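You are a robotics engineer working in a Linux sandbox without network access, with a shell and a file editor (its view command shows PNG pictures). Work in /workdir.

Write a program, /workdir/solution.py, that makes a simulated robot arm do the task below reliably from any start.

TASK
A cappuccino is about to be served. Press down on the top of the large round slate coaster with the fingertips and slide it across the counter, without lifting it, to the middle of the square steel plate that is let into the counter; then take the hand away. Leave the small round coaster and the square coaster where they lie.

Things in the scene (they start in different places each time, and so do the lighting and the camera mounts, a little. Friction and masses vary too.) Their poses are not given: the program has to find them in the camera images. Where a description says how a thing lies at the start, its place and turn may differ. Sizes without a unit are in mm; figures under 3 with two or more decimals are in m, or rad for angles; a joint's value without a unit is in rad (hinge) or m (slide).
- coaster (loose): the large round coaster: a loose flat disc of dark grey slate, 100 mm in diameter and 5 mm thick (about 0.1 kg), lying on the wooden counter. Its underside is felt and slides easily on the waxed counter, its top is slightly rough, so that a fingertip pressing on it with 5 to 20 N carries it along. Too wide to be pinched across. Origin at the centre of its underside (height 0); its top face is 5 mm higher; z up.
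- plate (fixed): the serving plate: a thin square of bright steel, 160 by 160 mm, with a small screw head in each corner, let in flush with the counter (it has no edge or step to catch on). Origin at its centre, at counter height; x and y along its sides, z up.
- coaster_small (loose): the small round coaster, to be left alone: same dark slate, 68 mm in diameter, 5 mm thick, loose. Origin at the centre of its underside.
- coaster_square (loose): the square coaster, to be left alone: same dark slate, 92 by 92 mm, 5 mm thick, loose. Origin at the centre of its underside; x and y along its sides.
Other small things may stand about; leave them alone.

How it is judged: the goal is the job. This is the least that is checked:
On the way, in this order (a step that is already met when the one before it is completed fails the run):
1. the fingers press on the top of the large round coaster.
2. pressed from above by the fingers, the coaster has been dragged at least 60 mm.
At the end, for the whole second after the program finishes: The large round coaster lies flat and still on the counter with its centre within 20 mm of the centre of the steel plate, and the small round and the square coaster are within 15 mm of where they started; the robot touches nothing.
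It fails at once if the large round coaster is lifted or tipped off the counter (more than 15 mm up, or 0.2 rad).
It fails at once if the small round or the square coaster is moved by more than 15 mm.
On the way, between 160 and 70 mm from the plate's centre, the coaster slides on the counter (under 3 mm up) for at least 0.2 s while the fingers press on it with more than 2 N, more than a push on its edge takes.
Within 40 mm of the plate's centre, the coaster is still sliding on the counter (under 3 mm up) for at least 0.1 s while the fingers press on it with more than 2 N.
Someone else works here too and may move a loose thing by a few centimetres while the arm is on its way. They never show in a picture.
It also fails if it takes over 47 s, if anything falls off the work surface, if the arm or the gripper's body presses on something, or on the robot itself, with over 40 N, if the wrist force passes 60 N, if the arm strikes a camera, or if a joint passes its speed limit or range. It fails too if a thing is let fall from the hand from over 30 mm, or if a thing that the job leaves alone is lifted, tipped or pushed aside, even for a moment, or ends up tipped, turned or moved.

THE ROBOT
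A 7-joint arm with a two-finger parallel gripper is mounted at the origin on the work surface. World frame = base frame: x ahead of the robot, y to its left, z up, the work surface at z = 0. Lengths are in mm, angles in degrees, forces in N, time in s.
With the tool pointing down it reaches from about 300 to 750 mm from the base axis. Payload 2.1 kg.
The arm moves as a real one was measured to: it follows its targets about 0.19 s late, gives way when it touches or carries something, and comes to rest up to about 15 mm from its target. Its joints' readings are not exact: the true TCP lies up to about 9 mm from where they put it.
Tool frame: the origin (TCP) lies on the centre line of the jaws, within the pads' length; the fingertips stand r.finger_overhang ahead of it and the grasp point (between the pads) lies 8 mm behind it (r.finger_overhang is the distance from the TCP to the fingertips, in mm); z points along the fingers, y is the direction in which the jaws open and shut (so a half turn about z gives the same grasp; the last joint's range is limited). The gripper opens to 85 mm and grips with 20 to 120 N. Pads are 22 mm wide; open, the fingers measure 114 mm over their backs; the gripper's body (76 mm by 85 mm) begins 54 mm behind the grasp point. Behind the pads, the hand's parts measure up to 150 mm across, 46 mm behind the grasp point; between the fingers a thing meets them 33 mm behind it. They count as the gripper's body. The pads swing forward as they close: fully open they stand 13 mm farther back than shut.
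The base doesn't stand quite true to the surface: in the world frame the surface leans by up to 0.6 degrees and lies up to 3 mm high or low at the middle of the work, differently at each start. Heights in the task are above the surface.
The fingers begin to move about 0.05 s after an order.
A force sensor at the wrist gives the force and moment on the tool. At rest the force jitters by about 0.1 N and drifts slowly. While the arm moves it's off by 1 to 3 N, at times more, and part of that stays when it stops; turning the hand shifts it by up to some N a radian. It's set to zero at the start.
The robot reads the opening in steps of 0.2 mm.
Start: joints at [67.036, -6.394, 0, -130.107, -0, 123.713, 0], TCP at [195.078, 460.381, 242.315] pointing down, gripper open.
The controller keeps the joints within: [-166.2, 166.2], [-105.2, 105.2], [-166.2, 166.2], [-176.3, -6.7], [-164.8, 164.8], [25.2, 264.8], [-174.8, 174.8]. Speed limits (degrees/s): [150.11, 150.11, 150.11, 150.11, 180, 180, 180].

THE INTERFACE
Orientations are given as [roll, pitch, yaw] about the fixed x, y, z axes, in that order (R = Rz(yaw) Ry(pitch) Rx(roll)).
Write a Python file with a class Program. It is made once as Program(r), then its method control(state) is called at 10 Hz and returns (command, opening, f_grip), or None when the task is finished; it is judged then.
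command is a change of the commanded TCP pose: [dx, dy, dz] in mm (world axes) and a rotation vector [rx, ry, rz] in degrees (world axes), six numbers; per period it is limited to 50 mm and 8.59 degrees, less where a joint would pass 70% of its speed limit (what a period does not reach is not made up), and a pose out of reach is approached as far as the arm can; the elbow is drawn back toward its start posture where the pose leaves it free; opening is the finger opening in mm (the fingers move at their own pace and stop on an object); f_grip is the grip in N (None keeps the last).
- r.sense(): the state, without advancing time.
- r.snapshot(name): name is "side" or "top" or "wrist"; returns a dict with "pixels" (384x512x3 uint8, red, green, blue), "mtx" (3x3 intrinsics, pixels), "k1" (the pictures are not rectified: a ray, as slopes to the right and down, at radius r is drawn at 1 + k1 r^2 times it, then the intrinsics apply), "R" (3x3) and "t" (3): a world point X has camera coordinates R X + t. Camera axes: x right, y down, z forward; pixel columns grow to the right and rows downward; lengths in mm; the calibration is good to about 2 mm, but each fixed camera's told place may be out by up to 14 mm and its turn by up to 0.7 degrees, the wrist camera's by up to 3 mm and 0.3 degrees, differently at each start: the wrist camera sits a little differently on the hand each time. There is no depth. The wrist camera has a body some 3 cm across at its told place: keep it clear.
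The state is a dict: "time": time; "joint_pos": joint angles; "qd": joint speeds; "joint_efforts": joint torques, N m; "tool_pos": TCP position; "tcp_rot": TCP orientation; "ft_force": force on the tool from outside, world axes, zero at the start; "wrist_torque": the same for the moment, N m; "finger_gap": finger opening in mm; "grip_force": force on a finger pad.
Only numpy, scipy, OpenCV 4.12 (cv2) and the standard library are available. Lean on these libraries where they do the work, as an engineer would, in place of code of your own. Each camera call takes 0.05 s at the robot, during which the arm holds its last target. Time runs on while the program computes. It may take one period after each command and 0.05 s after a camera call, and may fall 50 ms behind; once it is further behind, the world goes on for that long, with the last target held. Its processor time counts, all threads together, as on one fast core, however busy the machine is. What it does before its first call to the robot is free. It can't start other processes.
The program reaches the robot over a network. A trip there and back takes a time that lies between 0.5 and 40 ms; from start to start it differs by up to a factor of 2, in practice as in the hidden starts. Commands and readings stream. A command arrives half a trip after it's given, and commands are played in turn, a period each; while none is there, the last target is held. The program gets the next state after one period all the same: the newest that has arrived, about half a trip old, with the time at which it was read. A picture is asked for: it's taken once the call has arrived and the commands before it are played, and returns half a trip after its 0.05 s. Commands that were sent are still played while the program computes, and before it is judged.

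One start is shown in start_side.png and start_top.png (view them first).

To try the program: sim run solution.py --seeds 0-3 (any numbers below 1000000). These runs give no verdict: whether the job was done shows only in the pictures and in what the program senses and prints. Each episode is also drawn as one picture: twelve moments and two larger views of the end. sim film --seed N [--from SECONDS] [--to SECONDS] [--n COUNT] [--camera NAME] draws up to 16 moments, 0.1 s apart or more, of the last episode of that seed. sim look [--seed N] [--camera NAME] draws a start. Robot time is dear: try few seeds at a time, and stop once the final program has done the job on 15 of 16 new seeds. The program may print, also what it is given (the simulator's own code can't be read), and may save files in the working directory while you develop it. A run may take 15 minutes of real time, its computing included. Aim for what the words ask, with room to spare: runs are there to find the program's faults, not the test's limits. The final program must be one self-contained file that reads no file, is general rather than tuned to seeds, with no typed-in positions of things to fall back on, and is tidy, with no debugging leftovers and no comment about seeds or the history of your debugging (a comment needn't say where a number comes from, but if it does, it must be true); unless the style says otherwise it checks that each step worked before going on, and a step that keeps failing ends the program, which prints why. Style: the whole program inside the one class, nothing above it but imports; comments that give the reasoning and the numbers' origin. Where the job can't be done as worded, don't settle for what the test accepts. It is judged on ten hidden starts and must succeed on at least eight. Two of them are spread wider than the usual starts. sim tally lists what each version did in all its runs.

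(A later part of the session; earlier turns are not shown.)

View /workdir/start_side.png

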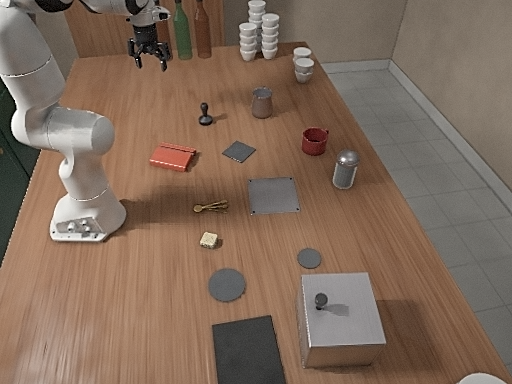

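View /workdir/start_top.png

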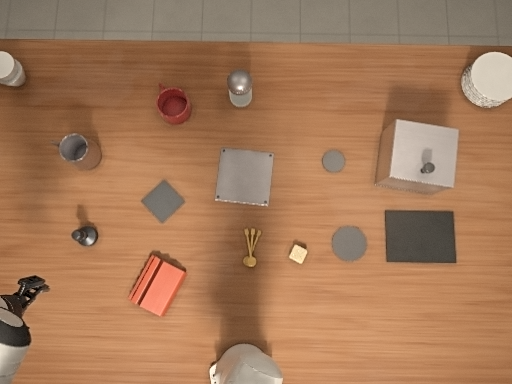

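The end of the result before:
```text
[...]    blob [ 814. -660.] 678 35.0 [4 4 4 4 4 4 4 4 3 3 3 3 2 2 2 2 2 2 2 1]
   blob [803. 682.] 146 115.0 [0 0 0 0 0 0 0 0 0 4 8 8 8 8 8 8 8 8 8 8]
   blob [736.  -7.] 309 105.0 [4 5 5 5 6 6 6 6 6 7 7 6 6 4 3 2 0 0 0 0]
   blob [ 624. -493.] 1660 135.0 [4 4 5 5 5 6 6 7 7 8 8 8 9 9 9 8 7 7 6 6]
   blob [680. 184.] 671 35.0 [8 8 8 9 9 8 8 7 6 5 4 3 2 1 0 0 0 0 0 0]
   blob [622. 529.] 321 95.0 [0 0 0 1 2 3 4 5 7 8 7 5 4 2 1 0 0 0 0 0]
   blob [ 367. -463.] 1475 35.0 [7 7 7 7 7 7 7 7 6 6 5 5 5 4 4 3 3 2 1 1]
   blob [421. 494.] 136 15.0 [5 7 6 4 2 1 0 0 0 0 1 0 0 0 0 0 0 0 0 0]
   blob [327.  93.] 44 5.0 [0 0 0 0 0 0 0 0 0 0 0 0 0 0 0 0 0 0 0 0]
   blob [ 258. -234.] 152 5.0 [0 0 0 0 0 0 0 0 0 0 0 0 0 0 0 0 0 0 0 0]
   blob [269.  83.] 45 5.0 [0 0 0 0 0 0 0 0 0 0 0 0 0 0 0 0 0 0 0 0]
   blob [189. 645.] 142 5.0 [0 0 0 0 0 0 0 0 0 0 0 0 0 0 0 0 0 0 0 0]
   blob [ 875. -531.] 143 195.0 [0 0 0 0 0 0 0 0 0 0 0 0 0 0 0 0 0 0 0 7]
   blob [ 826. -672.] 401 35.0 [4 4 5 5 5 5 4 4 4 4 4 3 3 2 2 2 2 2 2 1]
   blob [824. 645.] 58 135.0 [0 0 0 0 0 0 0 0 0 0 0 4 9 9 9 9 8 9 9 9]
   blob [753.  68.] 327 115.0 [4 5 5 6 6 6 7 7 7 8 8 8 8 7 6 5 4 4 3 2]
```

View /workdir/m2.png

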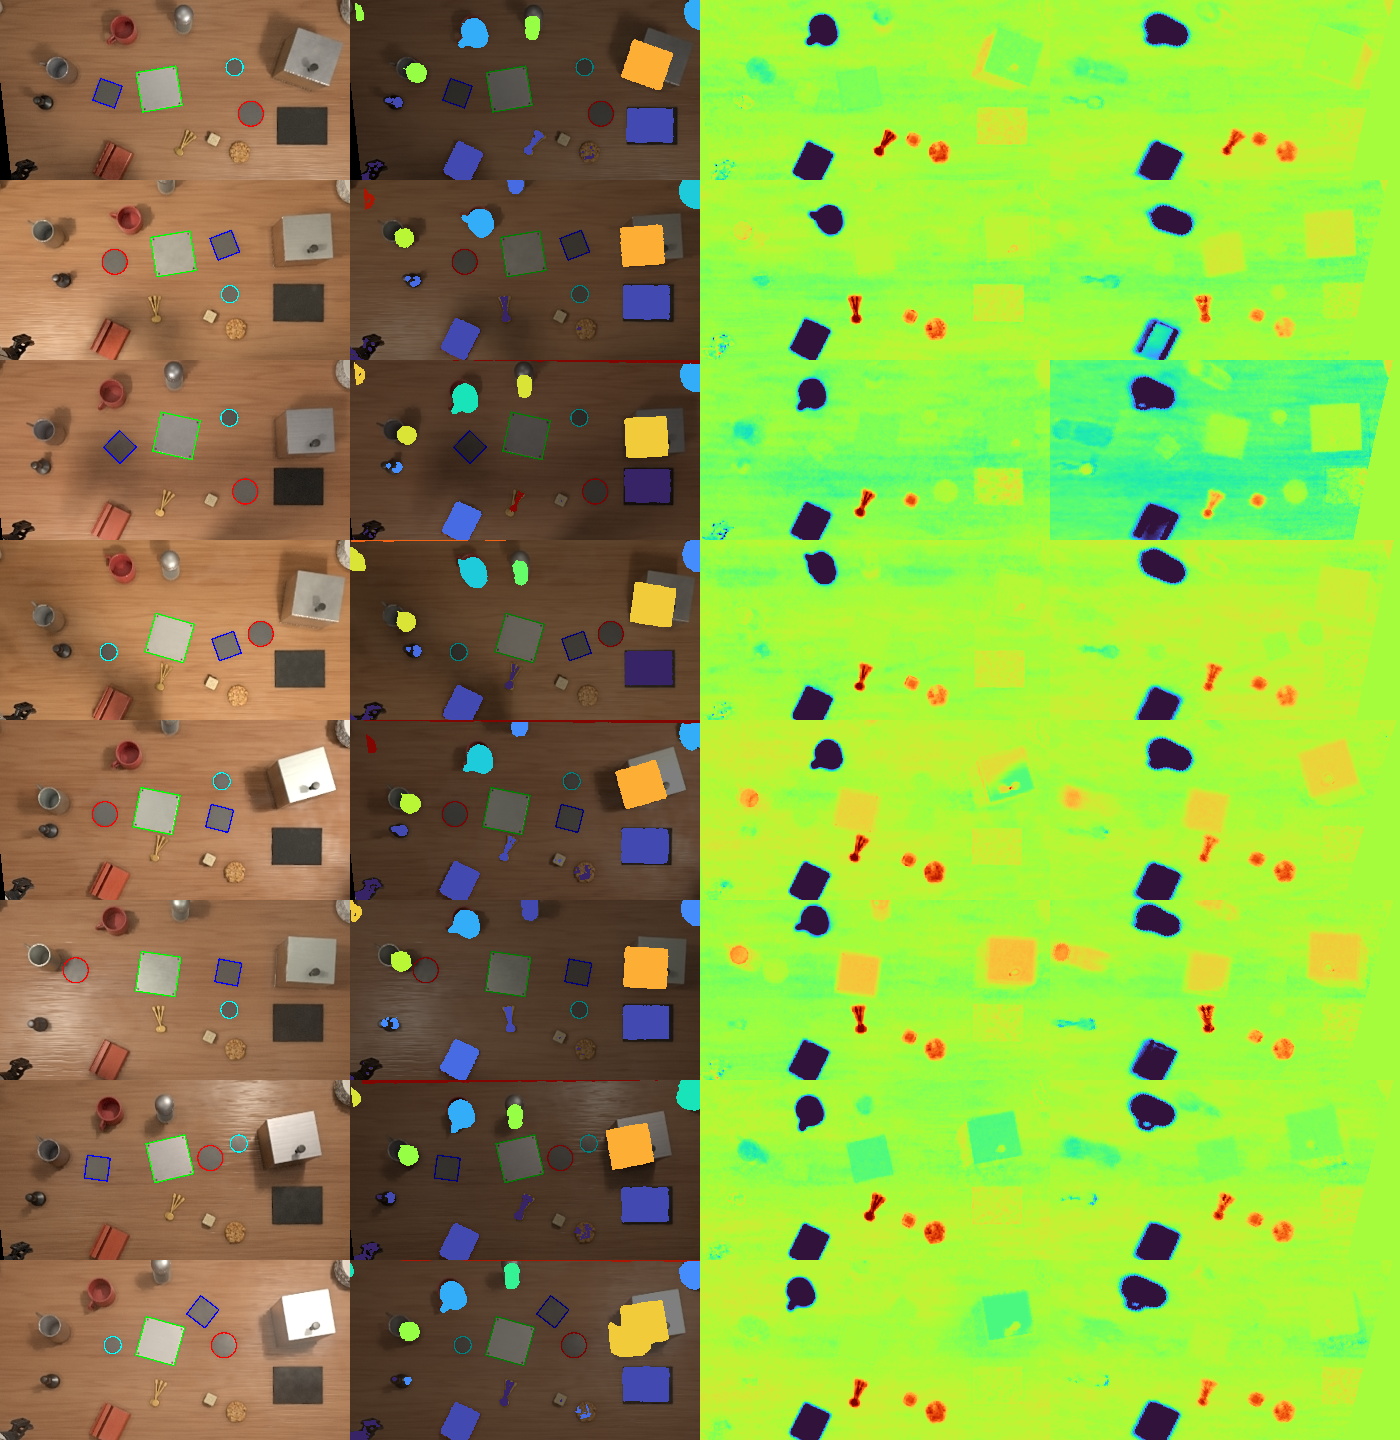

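```bash
cd /workdir; mkdir -p w; cp per.py probe2.py; cat >> probe2.py <<'E'

    def control(self, st):
        self.st = st
        if not hasattr(self, 'g'):
            self.g = self.job(); self.cmd = st['tool_pos'].copy(); self.yaw = st['tcp_rot'][2]; self.n=0
        try: p, yaw = next(self.g)
        except StopIteration: return None
        d = np.r_[p - self.cmd, 0, 0, yaw - self.yaw]; self.cmd = np.array(p, float); self.yaw = yaw
        print(f"{st['time']:.2f}", self.cmd.round(1), (st['tool_pos']-self.cmd).round(1), st['tcp_rot'].round(1), st['ft_force'].round(1), st['finger_gap'])
        return d, 0.0, 40.0
    def go(self, p, yaw, T, hold=5):
        a, y0 = self.cmd.copy(), self.yaw
        for s in np.linspace(0, 1, int(T*10)+1)[1:]:
            s = s*s*(3-2*s); yield a + s*(p-a), y0 + s*(yaw-y0)
        for _ in range(hold): yield p, yaw
    def snap(self):
        import pickle
        d={n:self.r.snapshot(n) for n in ('wrist','top','side')}; d['st']=self.st
        pickle.dump(d,open(f'/workdir/w/p{self.n}.pkl','wb')); self.n+=1
    def job(self):
        f = self.survey(self.r.snapshot('top'), self.r.snapshot('side'))
        P, C = f['plate'][:2], f['coaster'][:2]
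        yield from self.go(np.r_[P, 230], 0, 2.2); self.snap()
        yield from self.go(np.r_[C, 200], 0, 1.2); self.snap()
        yield from self.go(np.r_[C, 50], 0, 1.2); self.snap()
        f0 = self.st['ft_force'][2]
        while self.st['ft_force'][2] - f0 < 8 and self.cmd[2] > -20: yield self.cmd - [0,0,1.5], 0
        yield from self.go(self.cmd, 0, .1); self.snap()
        yield from self.go(np.r_[P, self.cmd[2]], 0, 4); self.snap()
        yield from self.go(np.r_[P, 200], 0, 2); self.snap()
E
sim run probe2.py --seeds 12
```

```text
seed 12: ran (20.51 s, 0.31 s of it while the program computed)
  peaks (forces smoothed over 0.04 s; joint_speed as a share of its limit): {'wrist_N': 13.61, 'joint_speed': 0.18}
  printed:
    plate [(2.05, 0.98), (1.57, 0.81), (0.43, 0.38)] [513.5  71.8   1.4]
    coaster [(1.96, 0.95), (1.24, 0.39), (0.56, 0.52)] [501.2 278.5   0. ]
    square [(1.93, 0.97), (0.36, 0.28), (0.32, 0.27)] [ 484.1 -180.5    1.3]
    small [(1.91, 0.95), (0.24, 0.22), (0.85, 0.56)] [ 632.7 -189.     0. ]
    0.00 [196.9 457.8 241.1] [-1.9  2.3  0.1] [-1.8e+02  1.0e-01  6.7e+01] [0. 0. 0.] 85.491
    0.57 [202.4 451.1 240.9] [-7.4  9.   0.3] [-1.8e+02  1.0e-01  6.7e+01] [-0.  -0.  -0.1] 84.87
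    0.67 [211.1 440.4 240.6] [-16.1  19.7   0.5] [-1.8e+02  1.0e-01  6.7e+01] [-0.1  0.1  0.1] 72.036
    0.77 [222.7 426.3 240.2] [-26.9  33.    0.5] [-180.     0.2   66.9] [-0.6  0.7 -0.1] 57.753
    0.87 [236.8 409.1 239.7] [-36.8  46.8  -0.6] [-180.     0.4   66.1] [-0.8  1.4  0.1] 42.641999999999996
    0.97 [253.1 389.2 239.1] [-44.6  59.1  -2.3] [-179.9    0.7   64.6] [-1.   1.2 -0.2] 26.91
    1.07 [271.2 367.2 238.5] [-50.6  69.2  -3.5] [-179.8    1.    62.3] [-0.9  0.7 -1. ] 10.971
    1.17 [290.7 343.4 237.8] [-55.2  77.   -3.7] [-179.6    1.2   59.5] [-1.1  0.6 -0.7] 0.207
    1.27 [311.3 318.3 237.1] [-58.6  82.6  -3. ] [-179.6    1.3   56.1] [ 0.   1.2 -1.1] 0.0
    1.37 [332.6 292.4 236.3] [-61.2  86.2  -2. ] [-179.6    1.4   52.4] [-0.3 -0.1  1.4] 0.0
    1.47 [354.2 266.  235.6] [-63.2  88.   -1. ] [-179.6    1.4   48.4] [0.6 1.  0.7] 0.0
    1.57 [375.9 239.6 234.8] [-64.7  88.3  -0.3] [-179.6    1.4   44.2] [-1.7  0.3  0.2] 0.0
    1.67 [397.2 213.6 234.1] [-65.4  87.3   0.2] [-179.7    1.4   39.8] [-0.6 -1.2  1.2] 0.0
    1.77 [417.8 188.5 233.3] [-65.2  85.1   0.5] [-179.6    1.4   35.3] [-0.5  0.3 -0.5] 0.0
    1.87 [437.3 164.7 232.7] [-64.3  81.6   0.8] [-179.6    1.2   30.8] [-0.1 -0.4  0.7] 0.0
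    1.97 [455.4 142.7 232. ] [-64.   76.4   1.1] [-179.4    1.    26.3] [-0.3  1.6  1. ] 0.0
    2.07 [471.6 122.9 231.5] [-63.4  69.9   1.4] [-179.2    0.8   22. ] [1.6 0.2 0.7] 0.0
    2.17 [485.8 105.7 231. ] [-60.6  62.3   2.1] [-179.1    0.6   17.9] [ 1.3  0.2 -0.7] 0.0
    2.27 [497.4  91.5 230.6] [-55.3  53.5   2.5] [-179.3    0.4   14.2] [ 0.5  0.9 -0.2] 0.0
    2.37 [506.1  80.9 230.3] [-47.9  43.    2.5] [-179.6    0.4   10.8] [ 0.5 -1.4 -1.5] 0.0
    2.47 [511.6  74.2 230.1] [-38.8  31.3   1.9] [179.9   0.3   7.8] [ 0.2 -1.  -0.2] 0.0
    2.57 [513.5  71.8 230. ] [-28.2  19.    1. ] [179.7   0.3   5.3] [0.1 0.1 0.6] 0.0
    2.67 [513.5  71.8 230. ] [-18.2   8.   -0.1] [179.6   0.3   3.3] [ 0.3  0.6 -0.2] 0.0
    2.77 [513.5  71.8 230. ] [-10.8   0.3  -1.2] [179.5   0.3   2. ] [-0.1 -0.5 -0.4] 0.0
    2.87 [513.5  71.8 230. ] [-6.5 -4.  -2.1] [179.5   0.3   1.2] [-0.1  0.3 -0.7] 0.0
    2.97 [513.5  71.8 230. ] [-4.7 -4.9 -2.6] [179.4   0.3   1. ] [ 0.1 -0.1 -0.3] 0.0
    3.07 [513.5  71.8 230. ] [-4.3 -3.9 -2.6] [179.4   0.3   0.9] [-0.1  0.1 -0. ] 0.0
    3.17 [513.3  75.9 229.4] [-4.1 -7.  -1.8] [179.4   0.2   0.9] [-0.2  0.1  0.1] 0.0
    3.54 [512.6  87.1 227.8] [ -3.3 -18.3   0.1] [179.4   0.2   0.8] [-0.2  0.3  0.1] 0.0
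    3.64 [511.6 104.1 225.3] [ -2.4 -34.8   2.6] [179.4   0.2   0.8] [ 0.  -0.4  0.2] 0.0
    3.74 [510.3 125.4 222.2] [ -1.6 -52.9   5.6] [179.4   0.2   0.8] [-0.1 -1.2  0.1] 0.0
    3.84 [508.9 149.6 218.7] [ -1.4 -68.6   8.5] [179.5   0.3   0.8] [-0.8 -0.1 -0.2] 0.0
    3.94 [507.3 175.1 215. ] [ -1.8 -79.7  10.8] [179.5   0.4   0.7] [0.  0.7 0.3] 0.0
    4.04 [505.8 200.7 211.3] [ -1.9 -86.1  12.3] [179.5   0.4   0.7] [-0.6  0.8  1. ] 0.0
    4.14 [504.4 224.9 207.8] [ -2.1 -87.5  12.6] [179.4   0.4   0.8] [-0.6  1.  -0.4] 0.0
    4.24 [503.1 246.2 204.7] [ -2.6 -83.5  12. ] [179.4   0.4   0.8] [-0.3  2.  -0.3] 0.0
    4.34 [502.1 263.1 202.2] [ -3.6 -74.7  10.6] [179.3   0.3   0.9] [-0.7  2.2 -1.9] 0.0
    4.44 [501.4 274.4 200.6] [ -4.8 -61.3   8.3] [179.3   0.3   0.9] [ 0.4  1.3 -0.2] 0.0
    4.54 [501.2 278.5 200. ] [ -6.  -43.5   5.4] [179.2   0.3   1. ] [0.2 0.6 0.7] 0.0
    4.64 [501.2 278.5 200. ] [ -6.9 -25.7   2.3] [179.2   0.3   1. ] [-0.4  0.8 -0.3] 0.0
    4.74 [501.2 278.5 200. ] [ -7.  -13.1  -0.2] [179.1   0.3   1. ] [-0.6  0.9 -0.3] 0.0
    4.84 [501.2 278.5 200. ] [-6.2 -6.7 -1.9] [179.1   0.3   0.9] [-0.4  0.7  0.3] 0.0
    4.94 [501.2 278.5 200. ] [-4.9 -5.3 -2.5] [179.1   0.3   0.8] [ 0.2  0.5 -0.1] 0.0
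    5.04 [501.2 278.5 200. ] [-4.3 -5.  -2.4] [179.2   0.3   0.8] [-0.1  0.3 -0. ] 0.0
    5.14 [501.2 278.5 197. ] [-4.  -4.8  0.9] [179.2   0.2   0.8] [-0.4  0.3  0. ] 0.0
    5.51 [501.2 278.5 188.9] [-3.9 -4.8  9.3] [179.2   0.2   0.8] [-0.1  0.3  0.2] 0.0
    5.61 [501.2 278.5 176.6] [-3.9 -4.8 21.5] [179.2   0.2   0.8] [-0.1  0.1 -0. ] 0.0
    5.71 [501.2 278.5 161.1] [-3.9 -4.8 36. ] [179.2   0.3   0.8] [-0.1 -0.1  0.1] 0.0
    5.81 [501.2 278.5 143.6] [-3.  -4.3 49.4] [179.1   0.3   0.8] [-0.2  0.6  1.3] 0.0
    5.91 [501.2 278.5 125. ] [-1.8 -3.7 58.8] [179.1   0.2   0.8] [0.4 0.8 0.5] 0.0
    6.01 [501.2 278.5 106.4] [-1.3 -3.5 63. ] [179.1   0.2   0.8] [-0.  -0.1  0. ] 0.0
    6.11 [501.2 278.5  88.9] [-1.2 -3.7 62.5] [179.    0.2   0.9] [ 0.3 -0.8  1.6] 0.0
    6.21 [501.2 278.5  73.4] [-1.4 -3.9 58.4] [178.9   0.3   0.9] [-0.8  1.4  1.2] 0.0
    6.31 [501.2 278.5  61.1] [-1.6 -4.2 51.2] [178.9   0.3   0.9] [-0.6  0.  -0.5] 0.0
    6.41 [501.2 278.5  53. ] [-1.7 -4.5 41. ] [178.8   0.4   0.9] [ 0.3 -0.3 -1.1] 0.0
    6.51 [501.2 278.5  50. ] [-1.8 -4.7 27.5] [178.8   0.4   0.8] [-0.6 -0.7 -0.5] 0.0
    6.61 [501.2 278.5  50. ] [-1.8 -4.8 13.9] [178.8   0.4   0.8] [ 0.4  0.8 -0.7] 0.0
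    6.71 [501.2 278.5  50. ] [-2.1 -5.   4. ] [178.7   0.5   0.8] [-0.3 -0.3  0.2] 0.0
    6.81 [501.2 278.5  50. ] [-2.3 -5.2 -1.4] [178.7   0.5   0.9] [-0.   0.4  0. ] 0.0
    6.91 [501.2 278.5  50. ] [-2.3 -5.2 -2.6] [178.7   0.5   0.8] [-0.2  0.5  0.2] 0.0
    7.01 [501.2 278.5  50. ] [-2.1 -5.  -2.6] [178.8   0.5   0.8] [0.2 0.5 0.3] 0.0
    7.11 [501.2 278.5  48.5] [-2.  -4.9 -1. ] [178.8   0.4   0.8] [0.1 0.4 0.1] 0.0
    7.48 [501.2 278.5  47. ] [-2.  -4.8  0.5] [178.8   0.4   0.8] [0.1 0.2 0.2] 0.0
    7.58 [501.2 278.5  45.5] [-2.  -4.8  2. ] [178.8   0.4   0.8] [-0.   0.2  0.4] 0.0
    7.68 [501.2 278.5  44. ] [-1.9 -4.7  3.5] [178.8   0.4   0.8] [0.  0.2 0.1] 0.0
    7.78 [501.2 278.5  42.5] [-1.8 -4.6  5. ] [178.9   0.4   0.8] [0.1 0.3 0.3] 0.0
    7.88 [501.2 278.5  41. ] [-1.7 -4.5  6.3] [178.9   0.4   0.8] [0.2 0.3 0.3] 0.0
    7.98 [501.2 278.5  39.5] [-1.7 -4.5  6.9] [178.9   0.4   0.8] [-0.1  0.2  0.3] 0.0
    8.08 [501.2 278.5  38. ] [-1.8 -4.5  6.9] [178.9   0.4   0.8] [-0.4  0.3  0.1] 0.0
    8.18 [501.2 278.5  36.5] [-1.9 -4.5  6.7] [178.9   0.4   0.8] [ 0.2  0.2 -0.1] 0.0
    8.28 [501.2 278.5  35. ] [-2.  -4.6  6.4] [178.9   0.4   0.8] [ 0.1 -0.1  0.2] 0.0
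    8.38 [501.2 278.5  33.5] [-2.  -4.6  6.3] [178.9   0.4   0.8] [ 0.3 -0.1  0.1] 0.0
    8.48 [501.2 278.5  32. ] [-2.1 -4.6  6.3] [178.9   0.4   0.8] [-0.1  0.6  0.2] 0.0
    8.58 [501.2 278.5  30.5] [-2.2 -4.7  6.3] [178.9   0.4   0.8] [-0.2  0.   0. ] 0.0
    8.68 [501.2 278.5  29. ] [-2.3 -4.7  6.4] [178.9   0.4   0.8] [-0.4  0.4  0.1] 0.0
    8.78 [501.2 278.5  27.5] [-2.3 -4.7  6.4] [178.9   0.4   0.8] [-0.2  0.2  0.3] 0.0
    8.88 [501.2 278.5  26. ] [-2.4 -4.7  6.4] [178.9   0.4   0.8] [-0.1 -0.   0.4] 0.0
    8.98 [501.2 278.5  24.5] [-2.5 -4.8  6.4] [178.9   0.4   0.8] [0.  0.3 0.2] 0.0
    9.08 [501.2 278.5  23. ] [-2.6 -4.8  6.4] [178.9   0.4   0.8] [0.3 0.4 0.3] 0.0
    9.18 [501.2 278.5  21.5] [-2.7 -4.8  6.4] [178.9   0.4   0.8] [ 0.2 -0.1  0.2] 0.0
    9.28 [501.2 278.5  20. ] [-2.8 -4.9  6.4] [179.    0.4   0.8] [-0.2  0.4  0.1] 0.0
    9.38 [501.2 278.5  18.5] [-2.9 -4.9  6.4] [179.    0.4   0.8] [-0.1  0.3 -0.1] 0.0
    9.48 [501.2 278.5  17. ] [-3.  -5.   6.4] [179.    0.4   0.8] [0.2 0.4 0.5] 0.0
    9.58 [501.2 278.5  15.5] [-3.1 -5.   6.5] [179.    0.4   0.8] [0.2 0.2 0.2] 0.0
    9.68 [501.2 278.5  14. ] [-3.3 -5.1  6.5] [179.    0.4   0.8] [0.1 0.1 0. ] 0.0
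    9.78 [501.2 278.5  12.5] [-3.4 -5.1  6.5] [179.    0.4   0.8] [0.2 0.2 0. ] 0.0
    9.88 [501.2 278.5  11. ] [-3.5 -5.2  6.5] [179.    0.4   0.8] [-0.3  0.   0.4] 0.0
    9.98 [501.2 278.5   9.5] [-3.6 -5.3  6.5] [179.    0.4   0.8] [-0.1  0.3  0.3] 0.0
    10.08 [501.2 278.5   8. ] [-3.7 -5.2  6.8] [179.    0.4   0.8] [-2.  -1.1  5.9] 0.0
    10.18 [501.2 278.5   6.5] [-3.5 -5.1  8.4] [179.    0.4   0.8] [-0.7 -0.1  2.6] 0.0
    10.28 [501.2 278.5   5. ] [-3.5 -5.1  9.9] [179.    0.4   0.8] [-1.  -0.2  3.2] 0.0
    10.38 [501.2 278.5   3.5] [-3.5 -5.1 11.3] [179.    0.4   0.8] [-1.3 -0.4  4.5] 0.0
    10.48 [501.2 278.5   2. ] [-3.4 -5.1 12.8] [179.    0.4   0.8] [-1.5 -0.5  5.4] 0.0
    10.58 [5.012e+02 2.785e+02 5.000e-01] [-3.2 -5.  14.3] [179.    0.3   0.8] [-1.5 -0.7  6.1] 0.0
    10.68 [501.2 278.5  -1. ] [-3.1 -4.9 15.7] [179.1   0.3   0.8] [-1.8 -0.8  7.3] 0.0
    10.78 [501.2 278.5  -1. ] [-2.9 -4.8 15.7] [179.1   0.3   0.8] [-2.1 -1.   8.2] 0.0
    10.88 [501.2 278.5  -1. ] [-2.8 -4.7 15.7] [179.1   0.2   0.8] [-2.4 -1.1  9. ] 0.0
    10.98 [501.2 278.5  -1. ] [-2.6 -4.6 15.7] [179.1   0.2   0.7] [-2.4 -1.2  9.3] 0.0
    11.08 [501.2 278.5  -1. ] [-2.6 -4.6 15.7] [179.1   0.2   0.7] [-2.5 -1.2  9.2] 0.0
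    11.18 [501.2 278.5  -1. ] [-2.6 -4.6 15.7] [179.1   0.2   0.7] [-2.4 -1.2  9.1] 0.0
    11.28 [501.2 278.5  -1. ] [-2.6 -4.6 15.7] [179.1   0.2   0.7] [-2.5 -1.2  9.2] 0.0
    11.38 [501.2 278.1  -1. ] [-2.6 -4.2 15.7] [179.1   0.2   0.7] [-2.5 -1.1  9.1] 0.0
    11.75 [501.3 277.   -1. ] [-2.7 -3.1 15.7] [179.1   0.2   0.7] [-2.5 -1.2  9.2] 0.0
    11.85 [501.4 275.1  -1. ] [-2.8 -1.3 15.7] [179.2   0.2   0.7] [-2.5 -1.   9.2] 0.0
    11.95 [501.5 272.7  -1. ] [-2.9  1.2 15.7] [179.2   0.2   0.7] [-2.8 -0.8  9.1] 0.0
    12.05 [501.7 269.6  -1. ] [-3.1  4.2 15.7] [179.2   0.2   0.7] [-3.1 -0.3  9.3] 0.0
    12.15 [501.9 265.9  -1. ] [-3.   7.8 15.7] [179.2   0.2   0.7] [-2.7  0.5  9.3] 0.0
    12.25 [502.2 261.7  -1. ] [-2.5 11.7 15.7] [1.793e+02 1.000e-01 6.000e-01] [-2.8  1.1  8.7] 0.0
    12.35 [502.5 257.   -1. ] [-1.6 15.6 15.6] [179.4  -0.    0.5] [-2.   1.9  8.1] -0.0
    12.45 [502.8 251.8  -1. ] [-0.3 19.1 15.6] [179.5  -0.2   0.2] [-2.   2.5  8.8] -0.0
    12.55 [503.1 246.2  -1. ] [ 1.2 22.3 15.6] [ 1.796e+02 -3.000e-01 -1.000e-01] [-2.   3.2 10.3] -0.0
    12.65 [503.5 240.2  -1. ] [ 2.8 25.5 15.6] [179.6  -0.4  -0.2] [-2.1  3.  12. ] -0.0
    12.75 [503.8 233.8  -1. ] [ 4.6 28.6 15.6] [179.7  -0.6  -0.3] [-2.2  3.7 12.8] -0.0
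    12.85 [504.2 227.2  -1. ] [ 6.2 31.2 15.6] [179.8  -0.7  -0.3] [-2.   3.3 13.3] -0.0
    12.95 [504.6 220.2  -1. ] [ 7.6 33.  15.6] [179.8  -0.8  -0.2] [-1.3  3.7 12. ] -0.0
    13.05 [505.1 213.1  -1. ] [ 8.7 34.1 15.7] [179.9  -0.9  -0.2] [-0.3  3.6 12.6] -0.0
    13.15 [505.5 205.7  -1. ] [ 9.5 34.9 15.7] [179.9  -1.   -0.2] [-0.7  3.8 12.3] -0.0
    13.25 [506.  198.2  -1. ] [10.1 35.4 15.8] [179.9  -1.   -0.2] [ 0.1  2.9 12.8] -0.0
    13.35 [506.4 190.6  -1. ] [10.5 35.9 15.8] [179.9  -1.   -0.2] [ 0.3  4.2 12.2] -0.0
    13.45 [506.9 182.9  -1. ] [10.7 36.3 15.8] [179.9  -1.1  -0.2] [-0.6  3.9 12.1] -0.0
    13.55 [507.3 175.1  -1. ] [10.9 36.6 15.9] [179.9  -1.1  -0.2] [-0.5  3.4 12.7] -0.0
    13.65 [507.8 167.4  -1. ] [11.  36.8 15.9] [179.9  -1.1  -0.2] [-1.1  3.6 12.2] -0.0
    13.75 [508.3 159.7  -1. ] [11.  36.8 16. ] [179.9  -1.1  -0.2] [ 0.   3.2 13.1] -0.0
    13.85 [508.7 152.1  -1. ] [11.1 36.8 16. ] [ 1.8e+02 -1.0e+00 -1.0e-01] [-0.6  3.5 13.6] -0.0
    13.95 [509.2 144.6  -1. ] [11.1 36.6 16.1] [ 1.8e+02 -1.0e+00 -1.0e-01] [-0.3  3.9 13.3] -0.0
    14.05 [509.6 137.2  -1. ] [11.1 36.2 16.1] [ 1.8e+02 -1.0e+00 -1.0e-01] [ 0.4  3.7 13.4] -0.0
    14.15 [510.  130.1  -1. ] [11.2 35.7 16.1] [ 1.8e+02 -1.0e+00 -1.0e-01] [ 0.2  4.5 13. ] -0.0
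    14.25 [510.5 123.1  -1. ] [11.2 35.2 16.2] [ 1.8e+02 -1.0e+00 -1.0e-01] [ 0.3  3.4 13. ] -0.0
    14.35 [510.9 116.5  -1. ] [11.2 34.4 16.2] [ 1.8e+02 -1.0e+00 -1.0e-01] [-0.5  3.2 13.1] -0.0
    14.45 [511.2 110.1  -1. ] [11.2 33.6 16.3] [-1.8e+02 -1.0e+00 -1.0e-01] [-0.3  4.2 12.5] -0.0
    14.55 [511.6 104.1  -1. ] [11.3 32.6 16.3] [-1.8e+02 -1.0e+00 -1.0e-01] [ 0.   4.  12.4] -0.0
    14.65 [511.9  98.5  -1. ] [11.3 31.5 16.3] [-1.8e+02 -1.0e+00 -1.0e-01] [-0.7  4.9 13. ] -0.0
    14.75 [512.2  93.3  -1. ] [11.4 30.2 16.4] [-1.8e+02 -1.0e+00 -1.0e-01] [-0.3  4.3 12.9] -0.0
    14.85 [512.5  88.6  -1. ] [11.4 28.9 16.4] [-1.8e+02 -9.0e-01 -1.0e-01] [-0.8  3.9 13.3] -0.0
    14.95 [512.8  84.4  -1. ] [11.5 27.4 16.4] [-1.8e+02 -9.0e-01 -1.0e-01] [-0.3  3.4 13. ] -0.0
    15.05 [513.   80.7  -1. ] [11.6 25.7 16.5] [-1.8e+02 -9.0e-01 -1.0e-01] [-0.8  3.5 12.7] -0.0
    15.15 [513.2  77.6  -1. ] [11.7 23.9 16.5] [-1.8e+02 -9.0e-01 -1.0e-01] [-1.1  4.3 13.2] -0.0
    15.25 [513.3  75.2  -1. ] [11.8 22.  16.5] [ 1.8e+02 -9.0e-01 -1.0e-01] [-0.5  3.9 12.8] -0.0
    15.35 [513.4  73.3  -1. ] [11.9 20.  16.5] [ 1.8e+02 -9.0e-01 -1.0e-01] [-0.3  3.5 13.1] -0.0
    15.45 [513.5  72.2  -1. ] [12.  17.8 16.6] [ 1.8e+02 -9.0e-01 -1.0e-01] [-0.5  4.2 12.9] -0.0
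    15.55 [513.5  71.8  -1. ] [12.1 15.5 16.6] [ 1.8e+02 -9.0e-01 -1.0e-01] [-0.5  3.8 13.4] -0.0
    15.65 [513.5  71.8  -1. ] [12.2 13.5 16.6] [ 1.8e+02 -9.0e-01 -1.0e-01] [-0.3  3.9 13.8] -0.0
    15.75 [513.5  71.8  -1. ] [12.2 12.1 16.6] [ 1.8e+02 -9.0e-01 -1.0e-01] [-0.3  3.8 13. ] -0.0
    15.85 [513.5  71.8  -1. ] [12.3 11.5 16.6] [ 1.8e+02 -9.0e-01 -1.0e-01] [-0.4  3.9 13.1] -0.0
    15.95 [513.5  71.8  -1. ] [12.3 11.4 16.6] [ 1.8e+02 -9.0e-01 -1.0e-01] [-0.5  3.8 13.2] -0.0
    16.05 [513.5  71.8  -1. ] [12.3 11.4 16.6] [ 1.8e+02 -9.0e-01 -1.0e-01] [-0.4  3.8 13.2] -0.0
    16.15 [5.135e+02 7.180e+01 5.000e-01] [12.3 11.4 15.1] [ 1.8e+02 -9.0e-01 -1.0e-01] [-0.4  3.9 13.3] -0.0
    16.52 [513.5  71.8   4.6] [12.3 11.4 11. ] [ 1.8e+02 -9.0e-01 -1.0e-01] [-0.4  4.  13.2] -0.0
    16.62 [513.5  71.8  11.2] [12.3 11.4  4.4] [ 1.8e+02 -9.0e-01 -1.0e-01] [-0.2  4.1 12.4] -0.0
    16.73 [513.5  71.8  19.9] [12.3 11.1 -4.2] [ 1.8e+02 -9.0e-01 -1.0e-01] [ 0.6  3.1 10.4] -0.0
    16.82 [513.5  71.8  30.4] [ 12.1  10.1 -14.6] [180.   -0.9  -0.2] [0.4 2.4 7.3] -0.0
    16.93 [513.5  71.8  42.4] [ 11.4   8.4 -26.5] [180.   -0.9  -0.3] [0.6 1.  3.3] -0.0
    17.02 [513.5  71.8  55.6] [  9.8   6.  -39.4] [180.   -0.8  -0.4] [ 0.1 -0.2 -0.2] -0.0
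    17.12 [513.5  71.8  69.8] [  8.2   4.1 -50.7] [179.9  -0.6  -0.5] [-0.4  0.1 -1. ] 0.0
    17.23 [513.5  71.8  84.5] [  8.2   3.5 -57.4] [179.9  -0.5  -0.6] [ 0.1  0.7 -0.6] 0.0
    17.32 [513.5  71.8  99.5] [  9.1   3.8 -59.8] [180.   -0.5  -0.6] [ 0.3  0.6 -0.7] 0.0
    17.43 [513.5  71.8 114.5] [  9.8   4.1 -59.3] [-180.    -0.5   -0.6] [-0.8  0.5  0.1] 0.0
    17.52 [513.5  71.8 129.2] [ 10.    4.4 -57.6] [-179.9   -0.5   -0.6] [-0.4  0.9  1. ] 0.0
    17.62 [513.5  71.8 143.4] [  9.6   4.5 -55.5] [-179.9   -0.5   -0.6] [-0.3  0.2 -0. ] 0.0
    17.73 [513.5  71.8 156.6] [  8.5   4.5 -53.1] [-179.8   -0.5   -0.6] [-0.9 -1.2 -0.7] 0.0
    17.82 [513.5  71.8 168.6] [  6.9   4.5 -50.4] [-179.8   -0.5   -0.6] [-0.3 -1.7 -0.4] 0.0
    17.93 [513.5  71.8 179.1] [  5.4   4.5 -46.8] [-179.7   -0.5   -0.6] [-0.7 -0.1  1.6] 0.0
    18.02 [513.5  71.8 187.8] [  4.4   4.5 -42. ] [-179.7   -0.5   -0.6] [0.4 0.4 0.1] 0.0
    18.12 [513.5  71.8 194.4] [  4.    4.5 -36. ] [-179.7   -0.6   -0.6] [-0.9 -0.5  0.1] 0.0
    18.23 [513.5  71.8 198.5] [  3.8   4.6 -29. ] [-179.6   -0.6   -0.6] [0.5 0.4 1.1] 0.0
    18.32 [513.5  71.8 200. ] [  3.6   4.5 -21.1] [-179.6   -0.6   -0.6] [0.4 0.3 0.6] 0.0
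    18.43 [513.5  71.8 200. ] [  3.5   4.5 -13.8] [-179.6   -0.6   -0.6] [-0.8  0.3  0.2] 0.0
    18.52 [513.5  71.8 200. ] [ 3.3  4.4 -9. ] [-179.6   -0.6   -0.6] [-0.1  0.3  0.7] 0.0
    18.62 [513.5  71.8 200. ] [ 3.2  4.4 -6.7] [-179.6   -0.6   -0.6] [-0.3 -0.1  0.5] 0.0
    18.73 [513.5  71.8 200. ] [ 3.   4.3 -6.4] [-179.6   -0.6   -0.6] [-0.   0.3  0.1] 0.0
    18.82 [513.5  71.8 200. ] [ 2.9  4.2 -6.5] [-179.6   -0.6   -0.6] [0.  0.4 0.3] 0.0
seed 12 drawn, picture: /workdir/pics/film_20_12.png
1 run
```

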